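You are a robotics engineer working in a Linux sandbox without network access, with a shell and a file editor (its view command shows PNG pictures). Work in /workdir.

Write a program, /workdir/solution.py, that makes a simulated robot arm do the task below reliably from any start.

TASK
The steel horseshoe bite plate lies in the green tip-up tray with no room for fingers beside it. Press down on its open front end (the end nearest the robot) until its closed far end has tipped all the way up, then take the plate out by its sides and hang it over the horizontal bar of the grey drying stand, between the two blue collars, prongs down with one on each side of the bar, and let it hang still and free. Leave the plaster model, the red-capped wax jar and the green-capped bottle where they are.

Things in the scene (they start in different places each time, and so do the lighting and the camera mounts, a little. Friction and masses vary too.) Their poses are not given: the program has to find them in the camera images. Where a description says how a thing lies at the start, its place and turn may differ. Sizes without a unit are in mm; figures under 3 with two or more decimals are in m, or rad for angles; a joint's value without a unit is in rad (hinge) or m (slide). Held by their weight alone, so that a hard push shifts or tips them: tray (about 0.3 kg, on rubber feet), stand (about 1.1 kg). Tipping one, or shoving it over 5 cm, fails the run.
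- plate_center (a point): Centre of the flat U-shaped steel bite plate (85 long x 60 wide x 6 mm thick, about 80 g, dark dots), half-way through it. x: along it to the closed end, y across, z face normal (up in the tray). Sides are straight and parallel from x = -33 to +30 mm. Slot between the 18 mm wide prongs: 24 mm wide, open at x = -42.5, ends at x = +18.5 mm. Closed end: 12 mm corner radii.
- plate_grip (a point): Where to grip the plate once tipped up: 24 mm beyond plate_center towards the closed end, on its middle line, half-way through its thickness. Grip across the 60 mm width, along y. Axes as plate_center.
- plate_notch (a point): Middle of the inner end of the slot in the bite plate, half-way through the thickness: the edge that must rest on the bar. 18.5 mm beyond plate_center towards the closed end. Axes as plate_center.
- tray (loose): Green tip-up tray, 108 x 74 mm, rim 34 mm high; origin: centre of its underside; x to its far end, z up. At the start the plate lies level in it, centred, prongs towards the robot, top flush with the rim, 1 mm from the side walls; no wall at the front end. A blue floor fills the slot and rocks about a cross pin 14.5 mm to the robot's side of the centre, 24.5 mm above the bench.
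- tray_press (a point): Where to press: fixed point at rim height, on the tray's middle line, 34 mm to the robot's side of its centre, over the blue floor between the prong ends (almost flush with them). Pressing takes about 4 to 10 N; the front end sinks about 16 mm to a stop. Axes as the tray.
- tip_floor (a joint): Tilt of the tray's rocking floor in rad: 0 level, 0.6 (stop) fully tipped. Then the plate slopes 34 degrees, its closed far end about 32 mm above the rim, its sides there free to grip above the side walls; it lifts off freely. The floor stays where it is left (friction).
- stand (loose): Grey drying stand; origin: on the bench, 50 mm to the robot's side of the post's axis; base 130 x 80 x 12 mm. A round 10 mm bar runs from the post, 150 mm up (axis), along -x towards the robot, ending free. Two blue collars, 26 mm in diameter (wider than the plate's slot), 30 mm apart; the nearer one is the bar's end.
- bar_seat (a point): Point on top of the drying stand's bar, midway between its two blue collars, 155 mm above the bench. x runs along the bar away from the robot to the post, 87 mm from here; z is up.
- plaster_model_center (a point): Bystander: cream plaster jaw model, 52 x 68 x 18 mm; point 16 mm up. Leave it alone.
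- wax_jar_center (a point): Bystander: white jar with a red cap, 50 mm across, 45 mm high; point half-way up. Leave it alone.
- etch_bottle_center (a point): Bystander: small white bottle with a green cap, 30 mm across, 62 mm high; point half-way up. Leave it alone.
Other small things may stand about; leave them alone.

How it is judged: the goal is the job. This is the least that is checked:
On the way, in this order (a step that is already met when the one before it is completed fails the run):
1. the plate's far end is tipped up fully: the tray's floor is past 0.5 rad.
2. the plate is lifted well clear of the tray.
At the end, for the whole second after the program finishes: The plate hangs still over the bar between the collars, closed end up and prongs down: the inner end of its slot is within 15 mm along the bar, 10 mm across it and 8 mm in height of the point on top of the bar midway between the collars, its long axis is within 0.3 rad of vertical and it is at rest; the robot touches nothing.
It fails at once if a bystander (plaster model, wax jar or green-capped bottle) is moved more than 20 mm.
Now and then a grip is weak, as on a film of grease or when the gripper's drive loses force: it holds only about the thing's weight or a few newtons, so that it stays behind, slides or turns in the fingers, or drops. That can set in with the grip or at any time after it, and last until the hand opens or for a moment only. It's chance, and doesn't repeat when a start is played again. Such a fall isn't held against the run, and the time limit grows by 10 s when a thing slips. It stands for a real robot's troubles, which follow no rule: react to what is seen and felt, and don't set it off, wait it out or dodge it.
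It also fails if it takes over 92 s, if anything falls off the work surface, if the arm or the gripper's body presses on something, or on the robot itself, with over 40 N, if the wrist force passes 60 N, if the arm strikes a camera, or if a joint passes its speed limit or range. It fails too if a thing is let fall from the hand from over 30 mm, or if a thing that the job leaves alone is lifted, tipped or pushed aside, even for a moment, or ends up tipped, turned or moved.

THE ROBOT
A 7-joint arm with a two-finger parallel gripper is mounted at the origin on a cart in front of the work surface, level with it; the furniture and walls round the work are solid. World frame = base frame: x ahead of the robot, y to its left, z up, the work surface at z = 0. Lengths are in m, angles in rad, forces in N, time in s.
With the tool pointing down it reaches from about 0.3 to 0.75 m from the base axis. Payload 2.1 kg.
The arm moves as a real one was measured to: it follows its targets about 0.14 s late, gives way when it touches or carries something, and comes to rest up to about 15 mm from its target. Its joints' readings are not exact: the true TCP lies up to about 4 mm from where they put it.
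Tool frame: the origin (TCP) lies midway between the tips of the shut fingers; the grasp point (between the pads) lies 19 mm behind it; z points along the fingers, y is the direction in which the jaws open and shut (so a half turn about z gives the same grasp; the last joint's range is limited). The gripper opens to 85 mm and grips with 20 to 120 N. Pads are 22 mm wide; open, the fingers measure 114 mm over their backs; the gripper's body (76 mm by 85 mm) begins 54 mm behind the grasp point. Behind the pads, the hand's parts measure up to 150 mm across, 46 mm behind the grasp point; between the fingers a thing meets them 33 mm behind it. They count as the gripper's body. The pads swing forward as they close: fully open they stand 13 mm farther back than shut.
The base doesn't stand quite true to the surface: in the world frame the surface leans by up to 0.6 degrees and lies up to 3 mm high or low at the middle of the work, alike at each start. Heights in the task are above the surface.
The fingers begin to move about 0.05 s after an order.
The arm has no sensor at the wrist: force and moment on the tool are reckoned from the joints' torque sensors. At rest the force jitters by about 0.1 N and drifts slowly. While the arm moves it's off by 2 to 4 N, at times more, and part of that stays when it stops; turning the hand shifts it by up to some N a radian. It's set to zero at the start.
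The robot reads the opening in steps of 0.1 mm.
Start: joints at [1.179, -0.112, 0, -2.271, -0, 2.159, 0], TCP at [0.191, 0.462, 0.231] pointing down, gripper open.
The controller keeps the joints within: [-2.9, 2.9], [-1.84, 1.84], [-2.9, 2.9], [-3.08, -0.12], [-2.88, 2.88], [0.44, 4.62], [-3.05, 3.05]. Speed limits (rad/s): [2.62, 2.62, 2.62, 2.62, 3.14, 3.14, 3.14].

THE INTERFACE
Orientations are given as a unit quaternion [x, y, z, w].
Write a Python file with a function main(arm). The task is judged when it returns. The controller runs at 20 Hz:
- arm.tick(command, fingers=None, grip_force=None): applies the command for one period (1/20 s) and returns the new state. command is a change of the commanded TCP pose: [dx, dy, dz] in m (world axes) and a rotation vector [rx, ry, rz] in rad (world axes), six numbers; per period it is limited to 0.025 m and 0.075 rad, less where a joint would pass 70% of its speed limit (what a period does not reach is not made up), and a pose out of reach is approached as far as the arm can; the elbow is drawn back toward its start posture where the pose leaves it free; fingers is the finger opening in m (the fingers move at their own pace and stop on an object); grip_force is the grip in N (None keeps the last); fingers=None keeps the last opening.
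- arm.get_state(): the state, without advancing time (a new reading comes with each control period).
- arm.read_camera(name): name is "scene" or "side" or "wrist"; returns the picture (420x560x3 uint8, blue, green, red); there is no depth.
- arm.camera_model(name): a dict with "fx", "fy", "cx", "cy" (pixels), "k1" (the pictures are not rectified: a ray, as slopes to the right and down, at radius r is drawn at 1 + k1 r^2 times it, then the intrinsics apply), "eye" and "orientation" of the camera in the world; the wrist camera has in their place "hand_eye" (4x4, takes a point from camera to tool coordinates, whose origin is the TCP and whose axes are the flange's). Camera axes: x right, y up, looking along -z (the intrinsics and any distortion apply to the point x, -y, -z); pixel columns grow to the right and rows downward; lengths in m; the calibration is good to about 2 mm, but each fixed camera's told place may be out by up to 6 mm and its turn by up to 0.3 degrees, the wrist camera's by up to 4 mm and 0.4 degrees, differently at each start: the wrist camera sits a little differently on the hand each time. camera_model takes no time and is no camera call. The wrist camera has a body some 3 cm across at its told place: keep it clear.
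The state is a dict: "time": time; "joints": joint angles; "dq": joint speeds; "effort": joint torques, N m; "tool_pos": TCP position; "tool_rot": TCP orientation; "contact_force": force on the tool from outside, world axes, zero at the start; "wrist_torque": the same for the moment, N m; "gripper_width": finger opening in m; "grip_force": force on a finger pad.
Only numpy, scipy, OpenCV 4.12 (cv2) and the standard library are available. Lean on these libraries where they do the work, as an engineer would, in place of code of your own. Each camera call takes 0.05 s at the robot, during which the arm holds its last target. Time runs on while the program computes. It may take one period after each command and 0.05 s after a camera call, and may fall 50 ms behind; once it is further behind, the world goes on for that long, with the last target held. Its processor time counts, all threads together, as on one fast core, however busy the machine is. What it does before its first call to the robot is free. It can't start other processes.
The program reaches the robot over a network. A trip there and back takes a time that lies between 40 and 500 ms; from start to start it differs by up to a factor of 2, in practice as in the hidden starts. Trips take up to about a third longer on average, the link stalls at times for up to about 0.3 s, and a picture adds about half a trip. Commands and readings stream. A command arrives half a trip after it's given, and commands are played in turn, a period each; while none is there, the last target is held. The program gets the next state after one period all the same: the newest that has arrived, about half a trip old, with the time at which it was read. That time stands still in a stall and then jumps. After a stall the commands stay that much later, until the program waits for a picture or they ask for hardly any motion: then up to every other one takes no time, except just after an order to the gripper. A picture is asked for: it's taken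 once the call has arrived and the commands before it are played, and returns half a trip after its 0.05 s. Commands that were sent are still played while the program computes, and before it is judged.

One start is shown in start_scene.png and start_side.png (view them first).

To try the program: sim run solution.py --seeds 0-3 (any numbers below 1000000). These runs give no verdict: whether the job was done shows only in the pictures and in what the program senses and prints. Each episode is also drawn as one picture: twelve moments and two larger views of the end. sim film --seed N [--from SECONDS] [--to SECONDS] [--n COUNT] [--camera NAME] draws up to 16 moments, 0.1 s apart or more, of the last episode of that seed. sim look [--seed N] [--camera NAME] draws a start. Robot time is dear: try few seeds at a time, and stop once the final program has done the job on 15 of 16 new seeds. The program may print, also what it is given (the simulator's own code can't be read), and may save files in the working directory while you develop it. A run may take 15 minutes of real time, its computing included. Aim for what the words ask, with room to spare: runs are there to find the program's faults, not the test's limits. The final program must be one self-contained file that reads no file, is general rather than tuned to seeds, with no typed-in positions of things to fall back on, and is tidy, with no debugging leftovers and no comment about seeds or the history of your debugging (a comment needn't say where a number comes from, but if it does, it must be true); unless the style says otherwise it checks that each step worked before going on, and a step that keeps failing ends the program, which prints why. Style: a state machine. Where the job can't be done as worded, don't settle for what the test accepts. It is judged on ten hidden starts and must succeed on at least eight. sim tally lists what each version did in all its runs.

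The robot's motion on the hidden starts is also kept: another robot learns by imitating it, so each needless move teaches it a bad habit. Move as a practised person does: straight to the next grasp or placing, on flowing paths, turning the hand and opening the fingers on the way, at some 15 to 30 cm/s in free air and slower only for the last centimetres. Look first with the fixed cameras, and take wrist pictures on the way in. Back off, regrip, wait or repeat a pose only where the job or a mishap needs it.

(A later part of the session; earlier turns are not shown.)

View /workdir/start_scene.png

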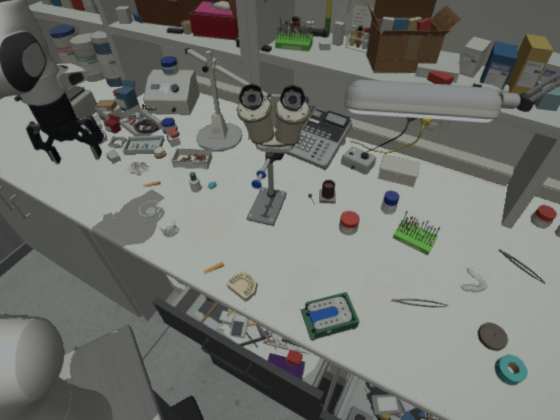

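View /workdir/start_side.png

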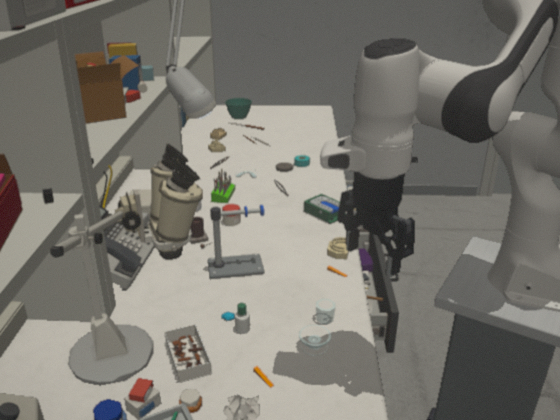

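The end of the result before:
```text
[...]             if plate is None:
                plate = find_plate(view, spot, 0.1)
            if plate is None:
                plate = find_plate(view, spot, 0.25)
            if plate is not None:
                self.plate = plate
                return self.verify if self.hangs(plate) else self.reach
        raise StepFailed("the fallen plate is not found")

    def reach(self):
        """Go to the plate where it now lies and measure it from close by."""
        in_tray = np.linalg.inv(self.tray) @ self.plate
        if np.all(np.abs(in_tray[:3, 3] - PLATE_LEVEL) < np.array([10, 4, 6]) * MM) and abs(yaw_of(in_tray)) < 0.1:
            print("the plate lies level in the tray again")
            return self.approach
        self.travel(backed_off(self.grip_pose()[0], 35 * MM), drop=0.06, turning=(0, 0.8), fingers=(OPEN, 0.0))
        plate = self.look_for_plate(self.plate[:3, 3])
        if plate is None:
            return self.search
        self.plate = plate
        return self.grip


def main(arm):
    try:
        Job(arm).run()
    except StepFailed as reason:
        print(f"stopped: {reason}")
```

```bash
cd /workdir && sim tally | tail -40; ls -t pics | head -20; sed -n 340,690p solution.py
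```

```text
versions 1-9: 33 runs
version 10, dev.py: 1 runs, on seeds 13; peak wrist force 19 N, highest fall 85 mm, largest shift of a thing to be left alone 0 mm
version 11, dev.py: 1 runs, on seeds 14; peak wrist force 23 N, highest fall 150 mm, largest shift of a thing to be left alone 0 mm
version 12, dev.py: 1 runs, on seeds 15; peak wrist force 21 N, highest fall 17 mm, largest shift of a thing to be left alone 0 mm
version 13, dev.py: 2 runs, on seeds 13,16; peak wrist force 19 N, highest fall 96 mm, largest shift of a thing to be left alone 0 mm
version 14, dev.py: 1 runs, on seeds 17; peak wrist force 20 N, highest fall 55 mm, largest shift of a thing to be left alone 0 mm
version 15, dev.py: 1 runs, on seeds 18; peak wrist force 20 N, highest fall 125 mm, largest shift of a thing to be left alone 0 mm
version 16, dev.py: 1 runs, on seeds 16; peak wrist force 19 N, highest fall 0 mm, largest shift of a thing to be left alone 0 mm
version 17, dev.py: 1 runs, on seeds 17; peak wrist force 20 N, highest fall 64 mm, largest shift of a thing to be left alone 0 mm
version 18, dev.py: 1 runs, on seeds 18; peak wrist force 23 N, highest fall 128 mm, largest shift of a thing to be left alone 0 mm
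version 19, solution.py: 6 runs, on seeds 100-105; peak wrist force 23 N, highest fall 0 mm, largest shift of a thing to be left alone 0 mm
version 20, dev.py: 1 runs, on seeds 103; peak wrist force 23 N, highest fall 0 mm, largest shift of a thing to be left alone 0 mm
version 21, solution.py as it stands: 16 runs, on seeds 200-215; peak wrist force 24 N, highest fall 0 mm, largest shift of a thing to be left alone 0 mm
film_66_215.png
film_66_214.png
film_66_213.png
film_66_212.png
film_66_211.png
film_66_210.png
film_66_209.png
film_66_208.png
film_58_207.png
film_58_206.png
film_58_205.png
film_58_204.png
film_58_203.png
film_58_202.png
film_58_201.png
film_58_200.png
film_50_103.png
film_49_105.png
film_49_104.png
film_49_103.png
    ring = 0.85 * size * np.c_[np.cos(angles), np.sin(angles)]
    spots = np.zeros((0, 3))
    for level in (0.3, 0.19, 0.11):
        _, labels, stats, centres = cv2.connectedComponentsWithStats(np.uint8(depth > level), connectivity=4)
        area = stats[:, cv2.CC_STAT_AREA]
        plausible = ((area > 0.2 * size ** 2) & (area < 1.7 * size ** 2) & (stats[:, 2:4].max(1) < 1.6 * size + 1)
                     & (np.linalg.norm(centres - view.project(centre), axis=1) < radius * scale)
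                     & (cdist(centres, spots[:, :2]) > size).all(1))
        for label in np.flatnonzero(plausible):
            left, top, width, height = stats[label, :4]
            window = np.s_[top:top + height, left:left + width]
            moments = cv2.moments(np.float64(depth[window] - 0.9 * level) * (labels[window] == label))
            spot = np.array([left + moments["m10"] / moments["m00"], top + moments["m01"] / moments["m00"]])
            spread = np.linalg.eigvalsh([[moments["mu20"], moments["mu11"]], [moments["mu11"], moments["mu02"]]])
            contrast = 1 - grey[window].min() / max(np.sort(sample(grey, (spot + ring)[None])[0])[1], 1)
            if spread[0] > 0.12 * spread[1] and contrast > 0.1 and ground[window].mean() > 30:
                spots = np.r_[spots, [[*spot, contrast]]]
    return spots[np.argsort(-spots[:, 2])[:32], :2]


def find_plate(view, centre, radius=70 * MM):
    """The plate's pose, with z on the side that faces the camera, from its dots near a point."""
    spots = find_dots(view, centre, radius)
    if len(spots) < 7:
        return None
    scale = view.scale_at(centre)
    free = np.full(view.image.shape[:2], 255, np.uint8)
    free[tuple(np.int32(np.rint(spots[:, ::-1].T)))] = 0
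    nearness = np.exp(-(cv2.distanceTransform(free, cv2.DIST_L2, 3) / (4 * MM * scale)) ** 2)
    triples = spots[np.indices((len(spots),) * 3).reshape(3, -1).T]
    guesses = []
    for anchors in ((0, 3, 6), (4, 7, 2), (1, 5, 9), (1, 3, 8), (5, 7, 10)):
        inverse = np.linalg.inv(np.c_[DOTS[list(anchors), :2], np.ones(3)])
        affine = inverse @ triples
        area = (affine[:, 0, 1] * affine[:, 1, 0] - affine[:, 0, 0] * affine[:, 1, 1]) / scale ** 2
        stretch = np.sum(affine[:, :2] ** 2, (1, 2)) / scale ** 2
        affine = affine[(area > 0.28 * stretch) & (stretch > 0.7) & (stretch < 3.6)]
        if len(affine):
            laid = np.c_[DOTS[:, :2], np.ones(len(DOTS))] @ affine
            guesses += list(laid[np.argsort(-sample(nearness, laid).sum(1))[:4]])

    best, best_score, tried = None, 6.0, set()
    for laid in guesses:
        for tolerance in (5 * MM, 3 * MM, 1.2 * MM):
            gaps = cdist(laid, spots)
            nearest = gaps.argmin(1)
            found = (gaps.min(1) < tolerance * scale) & (gaps.argmin(0)[nearest] == np.arange(len(DOTS)))
            match = (tolerance, *np.where(found, nearest, -1))
            if found.sum() < 6 or match in tried:
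                break
            tried.add(match)
            pairs = DOTS[found], spots[nearest[found]], view.matrix, view.distortion
            solved, turn, place = cv2.solvePnP(*pairs, flags=cv2.SOLVEPNP_SQPNP)
            if not solved:
                break
            turn, place = cv2.solvePnPRefineLM(*pairs, turn, place)
            plate = view.frame @ pose_from(place.ravel(), Rotation.from_rotvec(turn.ravel()))
            laid = view.project(apply(plate, DOTS))
        else:
            fits = np.exp(-cdist(laid, spots).min(1) ** 2)
            # The prongs' dots alone fit just as well with the plate turned end for end.
            if fits.sum() > best_score and fits[DOTS[:, 0] > PLATE_NOTCH[0]].sum() > 1.2:
                best, best_score = plate, fits.sum()
    return best


# ---------------------------------------------------------------- motion

class Servo:
    """Makes the hand follow a reference pose in spite of the joints' friction and the link's delay.

    The arm behaves as a mass on a damped spring between the commanded and the actual pose, with dry
    friction in each joint. The command leads the reference by the stretch that this model asks for,
    and a slow trim removes the rest.
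    """

    LINKS = ((0, 0.333, 0), (0, 0, -1), (0, 0.316, 1), (0.0825, 0, 1), (-0.0825, 0.384, -1), (0, 0, 1), (0.088, 0, 1))
    FLANGE, TOOL = 0.107, 0.281
    JOINT_SPRING = np.diag([40.0, 30, 50, 25, 35, 25, 10])
    JOINT_DAMPER = np.diag([4.0, 6, 5, 5, 3, 2, 1])
    FLANGE_SPRING = np.diag([400.0, 400, 400, 15, 15, 15])
    FLANGE_DAMPER = np.diag([37.0, 37, 37, 2, 2, 2])
    FLANGE_MASS, ELBOW_MASS = 4.2, 6.0
    FRICTION = np.array([0.55, 1.0, 0.5, 0.75, 0.85, 0.45, 0.35])
    SAG = np.array([0, -1.2, 0, 0.8, 0, 0, 0])
    MAX_JOINT_SPEED = 1.25

    def __init__(self, arm):
        self.arm = arm
        self.state = arm.get_state()
        self.command = self.reference = self.tool
        self.history = deque([self.reference] * 24, maxlen=24)
        self.forces = deque([self.state["contact_force"]] * 4, maxlen=4)
        self.sliding = np.zeros(7)
        self.trim = np.zeros(6)
        self.lead = np.zeros(6)
        self.elbow_drift = np.zeros(7)
        self.joint_speed = 0.0
        self.since_picture = 0
        self.delay = 3

    @property
    def tool(self):
        return pose_from(self.state["tool_pos"], Rotation.from_quat(self.state["tool_rot"]))

    @property
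    def force(self):
        return np.mean(self.forces, 0)

    @property
    def width(self):
        return self.state["gripper_width"]

    def picture(self, name):
        """Take a picture; how long that takes tells the link's delay, in periods."""
        before = self.state["time"]
        image = self.arm.read_camera(name)
        self.state = self.arm.get_state()
        trip = (self.state["time"] - before - DT) / 1.5
        self.delay = int(np.clip(round(0.5 * self.delay + 0.5 * trip / DT), 1, 10))
        self.history.extendleft([self.reference] * self.delay)
        self.since_picture = 0
        return image, self.arm.camera_model(name)

    def jacobians(self, ahead=0.0):
        """At the TCP, at the flange and at the elbow, so long after the last reading."""
        frame, axes, origins = np.eye(4), [], []
        for (reach, rise, twist), angle in zip(self.LINKS, self.state["joints"] + ahead * self.state["dq"]):
            c, s, flat = np.cos(angle), np.sin(angle), 1 - abs(twist)
            frame = frame @ [[c, -s, 0, reach], [s * flat, c * flat, -twist, -rise * twist],
                             [s * twist, c * twist, flat, rise * flat], [0, 0, 0, 1]]
            axes.append(frame[:3, 2])
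            origins.append(frame[:3, 3])
        tcp, flange, elbow = (np.c_[np.cross(axes, point - origins), axes].T for point in
                              (apply(frame, self.TOOL * UP), apply(frame, self.FLANGE * UP), origins[3]))
        return tcp, flange, elbow * (np.arange(7) < 3)

    def step(self, reference, fingers=None, touching=False):
        """One period towards a new reference. While touching, an error in height is left to the contact."""
        jacobian, flange, elbow = self.jacobians((self.delay + 1) * DT)
        inverse = jacobian.T @ np.linalg.inv(jacobian @ jacobian.T + 1e-4 * np.eye(6))
        self.reference = reference
        self.history.appendleft(reference)
        velocity = difference(reference, self.history[1]) / DT
        acceleration = (velocity - difference(self.history[1], self.history[2]) / DT) / DT

        tool = self.tool
        recent = [self.history[self.delay + age] for age in range(5)]
        error = difference(min(recent, key=lambda past: np.linalg.norm(past[:3, 3] - tool[:3, 3])), tool)
        pace = np.linalg.norm(difference(reference, recent[-1]) * (1, 1, 1, 0.2, 0.2, 0.2)) / ((self.delay + 4) * DT)
        error *= np.exp(-(pace / 0.07) ** 2) * np.array([1, 1, not touching, 1, 1, 1])
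        self.trim += error * np.repeat((0.4, 0.2), 3) / (self.delay + 4)

        # The controller draws the elbow back only while commands arrive, so readings just after a picture miss it.
        self.since_picture += 1
        if self.since_picture > self.delay + 4:
            self_motion = null_space(self.jacobians()[0])
            self.elbow_drift = self_motion @ self_motion.T @ self.state["dq"]
        speeds = inverse @ velocity + self.elbow_drift
        self.joint_speed = np.abs(speeds).max()
        push = speeds * DT / 0.0015 + inverse @ error / 0.015
        self.sliding = np.clip(self.sliding + np.clip(push, -0.7, 0.7), -1, 1)
        spring = self.JOINT_SPRING + flange.T @ self.FLANGE_SPRING @ flange
        damper = self.JOINT_DAMPER + flange.T @ self.FLANGE_DAMPER @ flange
        mass = self.FLANGE_MASS * flange[:3].T @ flange[:3] + self.ELBOW_MASS * elbow[:3].T @ elbow[:3]
        torque = mass @ inverse @ acceleration + damper @ speeds + self.FRICTION * self.sliding + self.SAG
        self.lead += 0.7 * (jacobian @ np.linalg.solve(spring, torque) - self.lead)

        change = difference(displaced(self.history[1], self.lead + self.trim), self.command)
        joint_step = np.abs(inverse @ change).max()
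        change /= max(1, np.linalg.norm(change[:3]) / 0.024, np.linalg.norm(change[3:]) / 0.07, joint_step / 0.08)
        self.command = displaced(self.command, change)
        self.state = self.arm.tick(change, fingers, None if fingers is None else GRIP_FORCE)
        self.forces.append(self.state["contact_force"])

    def follow(self, path, speed=CRUISE, fingers=None, until=None, touching=False):
        """Run along a dense list of poses. Brakes and returns False if `until` comes true on the way.

        fingers is (opening, share of the path after which to order it).
        """
        places = path[:, :3, 3]
        turns = Rotation.from_matrix(path[:, :3, :3])
        lengths = np.hypot(np.linalg.norm(np.diff(places, axis=0), axis=1),
                           0.25 * (turns[1:] * turns[:-1].inv()).magnitude()) + 1e-7
        travelled = np.r_[0, np.cumsum(lengths)]
        spin, total = Slerp(travelled, turns), travelled[-1]
        mark, pace, end, interrupted = 0.0, 0.0, total, False
        smoothed = deque([0.0] * 4, maxlen=4)
        while smoothed[0] < end:
            left = end - mark
            pace = max(0.8 * pace, 0.02) if self.joint_speed > self.MAX_JOINT_SPEED else pace + 0.7 * DT
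            pace = min(speed, pace, np.sqrt((2.5 if interrupted else 0.9) * left), 0.03 + 4 * left)
            mark = min(end, mark + pace * DT)
            smoothed.append(mark)
            along = min(np.mean(smoothed), total)
            order = None
            if fingers and along >= fingers[1] * total:
                order, fingers = fingers[0], None
            self.step(pose_from([np.interp(along, travelled, axis) for axis in places.T], spin(along)), order, touching)
            if until and not interrupted and until():
                interrupted, end = True, min(end, mark + pace ** 2 / 2.5)
        return not interrupted

    def curve(self, goal, via=(), turning=(0.0, 1.0)):
        """A Bezier path from the reference to goal; the hand turns over the given part of it."""
        share = np.linspace(0, 1, 120)
        controls = np.array([self.reference[:3, 3], *via, goal[:3, 3]])
        turned = np.clip((share - turning[0]) / (turning[1] - turning[0]), 0, 1)
        spin = Slerp([0, 1], Rotation.from_matrix([self.reference[:3, :3], goal[:3, :3]]))
        path = np.tile(np.eye(4), (len(share), 1, 1))
        path[:, :3, 3] = BPoly(controls[:, None], [0, 1])(share)
        path[:, :3, :3] = spin(turned ** 2 * (3 - 2 * turned)).as_matrix()
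        return path

    def hold(self, seconds, fingers=None, until=None, touching=False):
        """Keep the reference for so long, or until `until` is true; returns whether it came true."""
        for tick in range(round(seconds / DT)):
            self.step(self.reference, None if tick else fingers, touching)
            if until and until():
                return True
        return False

    def settle(self, tolerance=np.inf, direction=None, touching=False):
        """Hold, but not for long, until the hand is all but still and within tolerance of the reference.

        Given a direction, only motion along it counts. Returns whether the hand has settled.
        """
        along = np.eye(3) if direction is None else np.atleast_2d(direction)

        def settled():
            speed = np.linalg.norm(along @ self.jacobians()[0][:3] @ self.state["dq"])
            miss = np.linalg.norm(along @ (self.state["tool_pos"] - self.reference[:3, 3]))
            return speed < min(0.03, 10 * tolerance) and miss < tolerance

        return self.hold(3.0, until=settled, touching=touching)


# ---------------------------------------------------------------- the job

class Job:
    """State machine: each state is a method that acts, checks the result and returns the next state.

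    survey > approach > press > inspect > grip > carry > align > lower > centre > release > verify
    A plate that has slipped away is taken up again through search > reach > grip.
    """

    MAX_VISITS = 6

    def __init__(self, arm):
        self.servo = Servo(arm)
        self.visits = Counter()
        self.mount = None       # the wrist camera in the tool frame
        self.tray = None
        self.seat = None
        self.plate = None       # in the world, as last seen or reckoned
        self.held = None        # the plate in the tool frame, while it is in the hand

    def run(self):
        state = self.survey
        while state:
            name = state.__name__
            self.visits[name] += 1
            if self.visits[name] > self.MAX_VISITS:
                raise StepFailed(f"the step '{name}' keeps failing")
            print(f"{self.servo.state['time']:5.1f} s  {name}")
            state = state()

    # Sensing

    def fixed_view(self, name):
        image, model = self.servo.picture(name)
        return View(image, model, pose_from(model["eye"], Rotation.from_quat(model["orientation"])))

    def wrist_view(self, tolerance=10 * MM):
        self.servo.settle(tolerance)
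        return self.wrist_view_now()

    def wrist_view_now(self):
        image, model = self.servo.picture("wrist")
        return View(image, model, self.servo.tool @ self.mount)

    def look_for_plate(self, centre):
        """The plate near a point. If a shadow or a glare hides its dots, look again from farther back."""
        for attempt in range(3):
            if attempt:
                self.servo.follow(self.servo.curve(backed_off(self.servo.reference, 20 * MM) @ pose((-10 * MM, 0, 0))))
            plate = find_plate(self.wrist_view(), centre)
            if plate is not None:
                return plate
        return None

    def plate_in_hand(self, view):
        """The held plate in the tool frame, or None if nothing is seen that lies squarely between the pads."""
        tool = self.servo.tool
        plate = find_plate(view, (tool @ self.held)[:3, 3])
        if plate is None:
            return None
        held = np.linalg.inv(tool) @ plate
        return held if held[1, 1] < -np.cos(0.35) and abs(held[1, 3]) < 10 * MM else None

    def seat_in(self, view):
        """The seat, from both collars. Other headings are tried in case the stand has been knocked round."""
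        for turn in (0, 0.2, -0.2, 0.4, -0.4):
            seat = fit_collars(view, self.seat @ pose(yaw=turn), 35 * MM)
            if seat is not None:
                return seat
        return None

    def grip_firm(self):
        return self.servo.state["grip_force"] > 0.4 * GRIP_FORCE

    def fingers_clear(self):
        return self.servo.width > PLATE_WIDTH + 3.5 * MM

    def plate_lost(self):
        return self.servo.width < PLATE_WIDTH - 10 * MM

    def notch_offset(self, plate):
        """Along, across and above the seat."""
        return apply(np.linalg.inv(self.seat) @ plate, PLATE_NOTCH)

    def hangs(self, plate):
        return np.all(np.abs(self.notch_offset(plate)) < np.array([13.5, 8, 7]) * MM) and plate[2, 0] > np.cos(0.26)

    # Planning

    def stand_gap(self, tool):
        """Clearance of the hand, and of the plate in it, from the stand's bar and post."""
        balls = HAND_BALLS
        if self.held is not None:
            balls = np.r_[balls, np.c_[apply(self.held, PLATE_CORNERS), np.full(len(PLATE_CORNERS), 5 * MM)]]
        return (cdist(apply(tool, balls[:, :3]), apply(self.seat, STAND_SKELETON)).min(1) - balls[:, 3]).min()

    def has_room(self, tool):
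        """Whether the wrist is within reach, and the hand clear of the furniture, the stand and the tray."""
        balls = np.r_[HAND_BALLS, WRIST_BALLS]
        centres, radii = apply(tool, balls[:, :3]), balls[:, 3]
        furniture = cdist(centres, FURNITURE[:, :3]) - FURNITURE[:, 3] - radii[:, None]
        beyond = np.abs(apply(np.linalg.inv(self.tray), centres) - RIM / 2 * UP) - TRAY_SIZE / 2
        tray = np.linalg.norm(np.maximum(beyond, 0), axis=1) - radii
        behind_pads = balls[:, 2] < -50 * MM
        wrist = apply(tool, (-88 * MM, 0, -Servo.TOOL))
        return (np.linalg.norm(wrist - SHOULDER) < WRIST_REACH and furniture.min() > 20 * MM
                and self.stand_gap(tool) > 5 * MM and tray[behind_pads].min() > 0)

    def ground_under(self, points):
        """Height of the bench, the tray or the stand's base below each point."""
        heights = np.full(len(points), self.tray[2, 3])
        for frame, size in ((self.tray, TRAY_SIZE), (self.seat @ pose(STAND_BASE), STAND_BASE_SIZE)):
            over = np.all(np.abs(apply(np.linalg.inv(frame), points)[:, :2]) < size[:2] / 2 + 2 * MM, axis=1)
            heights[over] = self.tray[2, 3] + size[2]
```

View /workdir/pics/film_58_205.png

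View /workdir/pics/film_66_212.png

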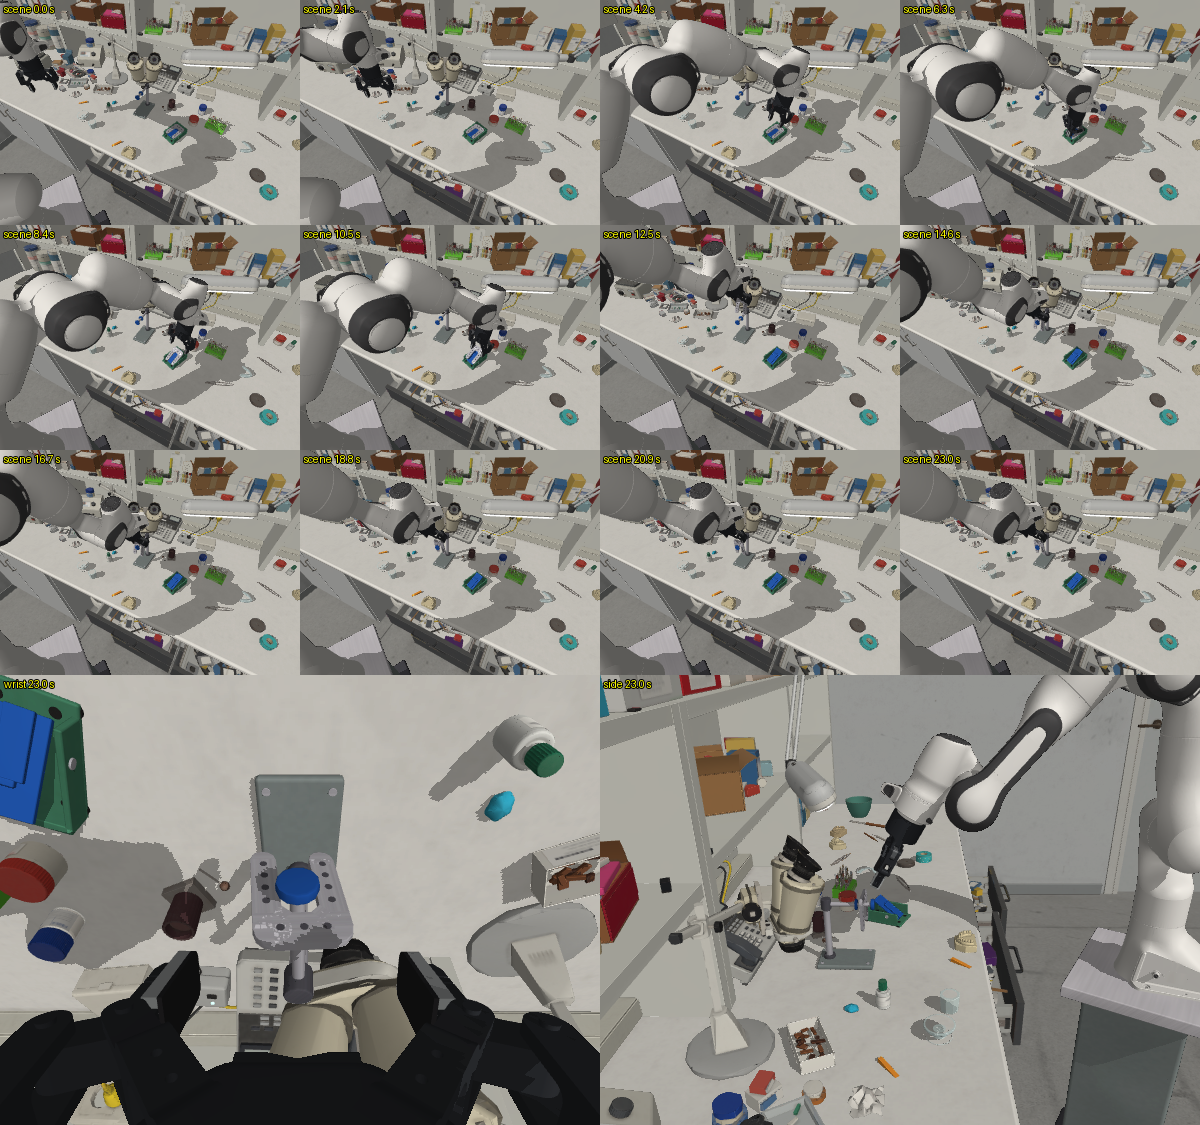

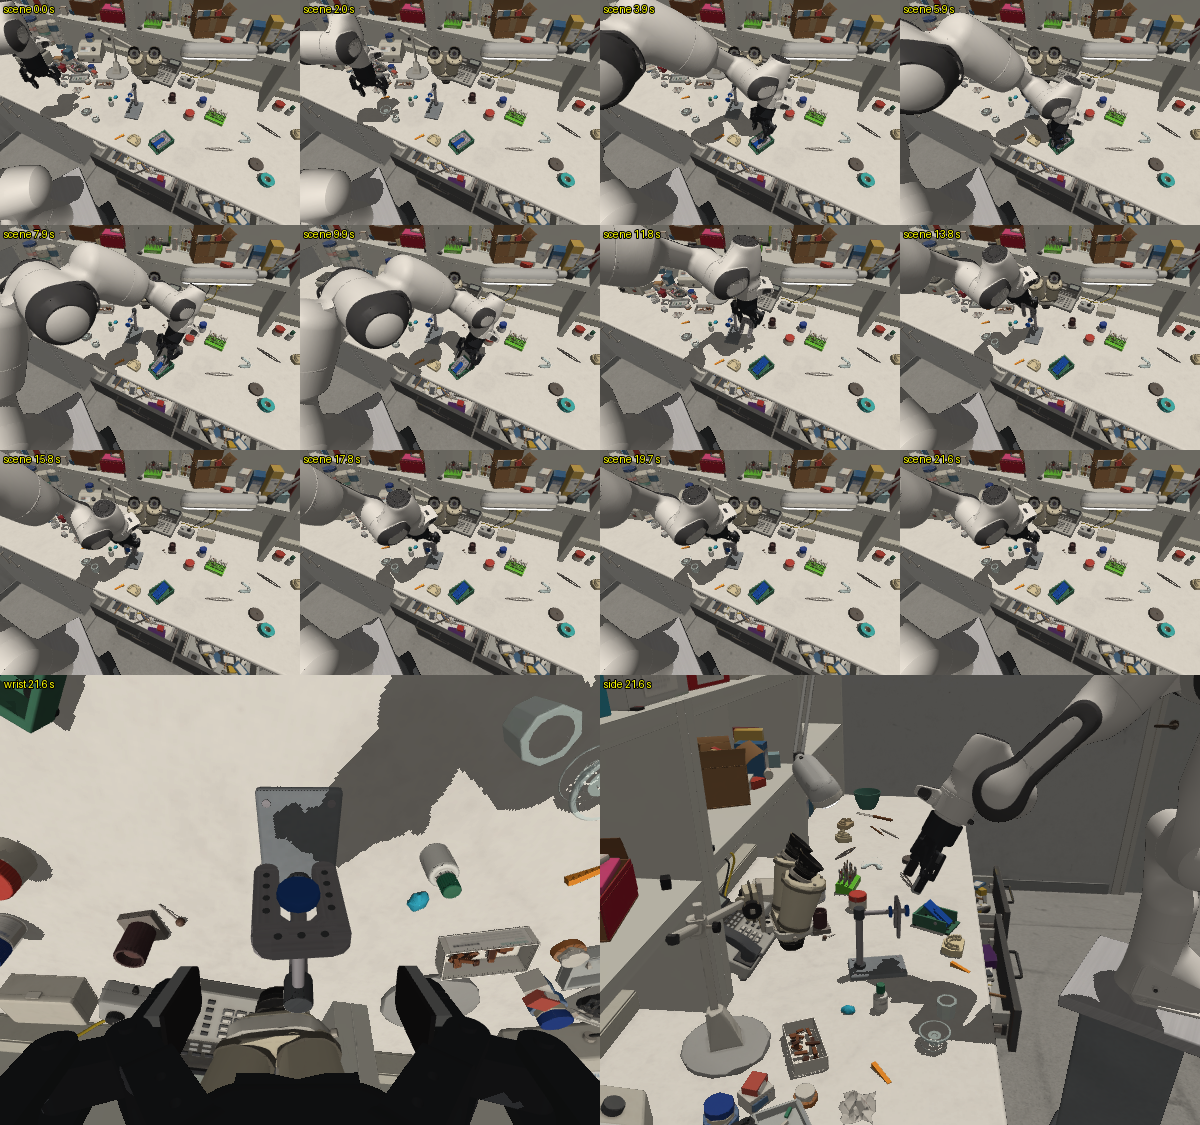

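```bash
cd /workdir && sim tally | head -5; sim tally --help 2>&1 | head; python3 -m py_compile solution.py && echo compiles; grep -nE "open\(|DBG|seed|pickle|imwrite" solution.py
```

```text
versions 1-9: 33 runs
version 10, dev.py: 1 runs, on seeds 13; peak wrist force 19 N, highest fall 85 mm, largest shift of a thing to be left alone 0 mm
version 11, dev.py: 1 runs, on seeds 14; peak wrist force 23 N, highest fall 150 mm, largest shift of a thing to be left alone 0 mm
version 12, dev.py: 1 runs, on seeds 15; peak wrist force 21 N, highest fall 17 mm, largest shift of a thing to be left alone 0 mm
version 13, dev.py: 2 runs, on seeds 13,16; peak wrist force 19 N, highest fall 96 mm, largest shift of a thing to be left alone 0 mm
usage: sim tally [-h] [program]

positional arguments:
  program

options:
  -h, --help  show this help message and exit
compiles
```

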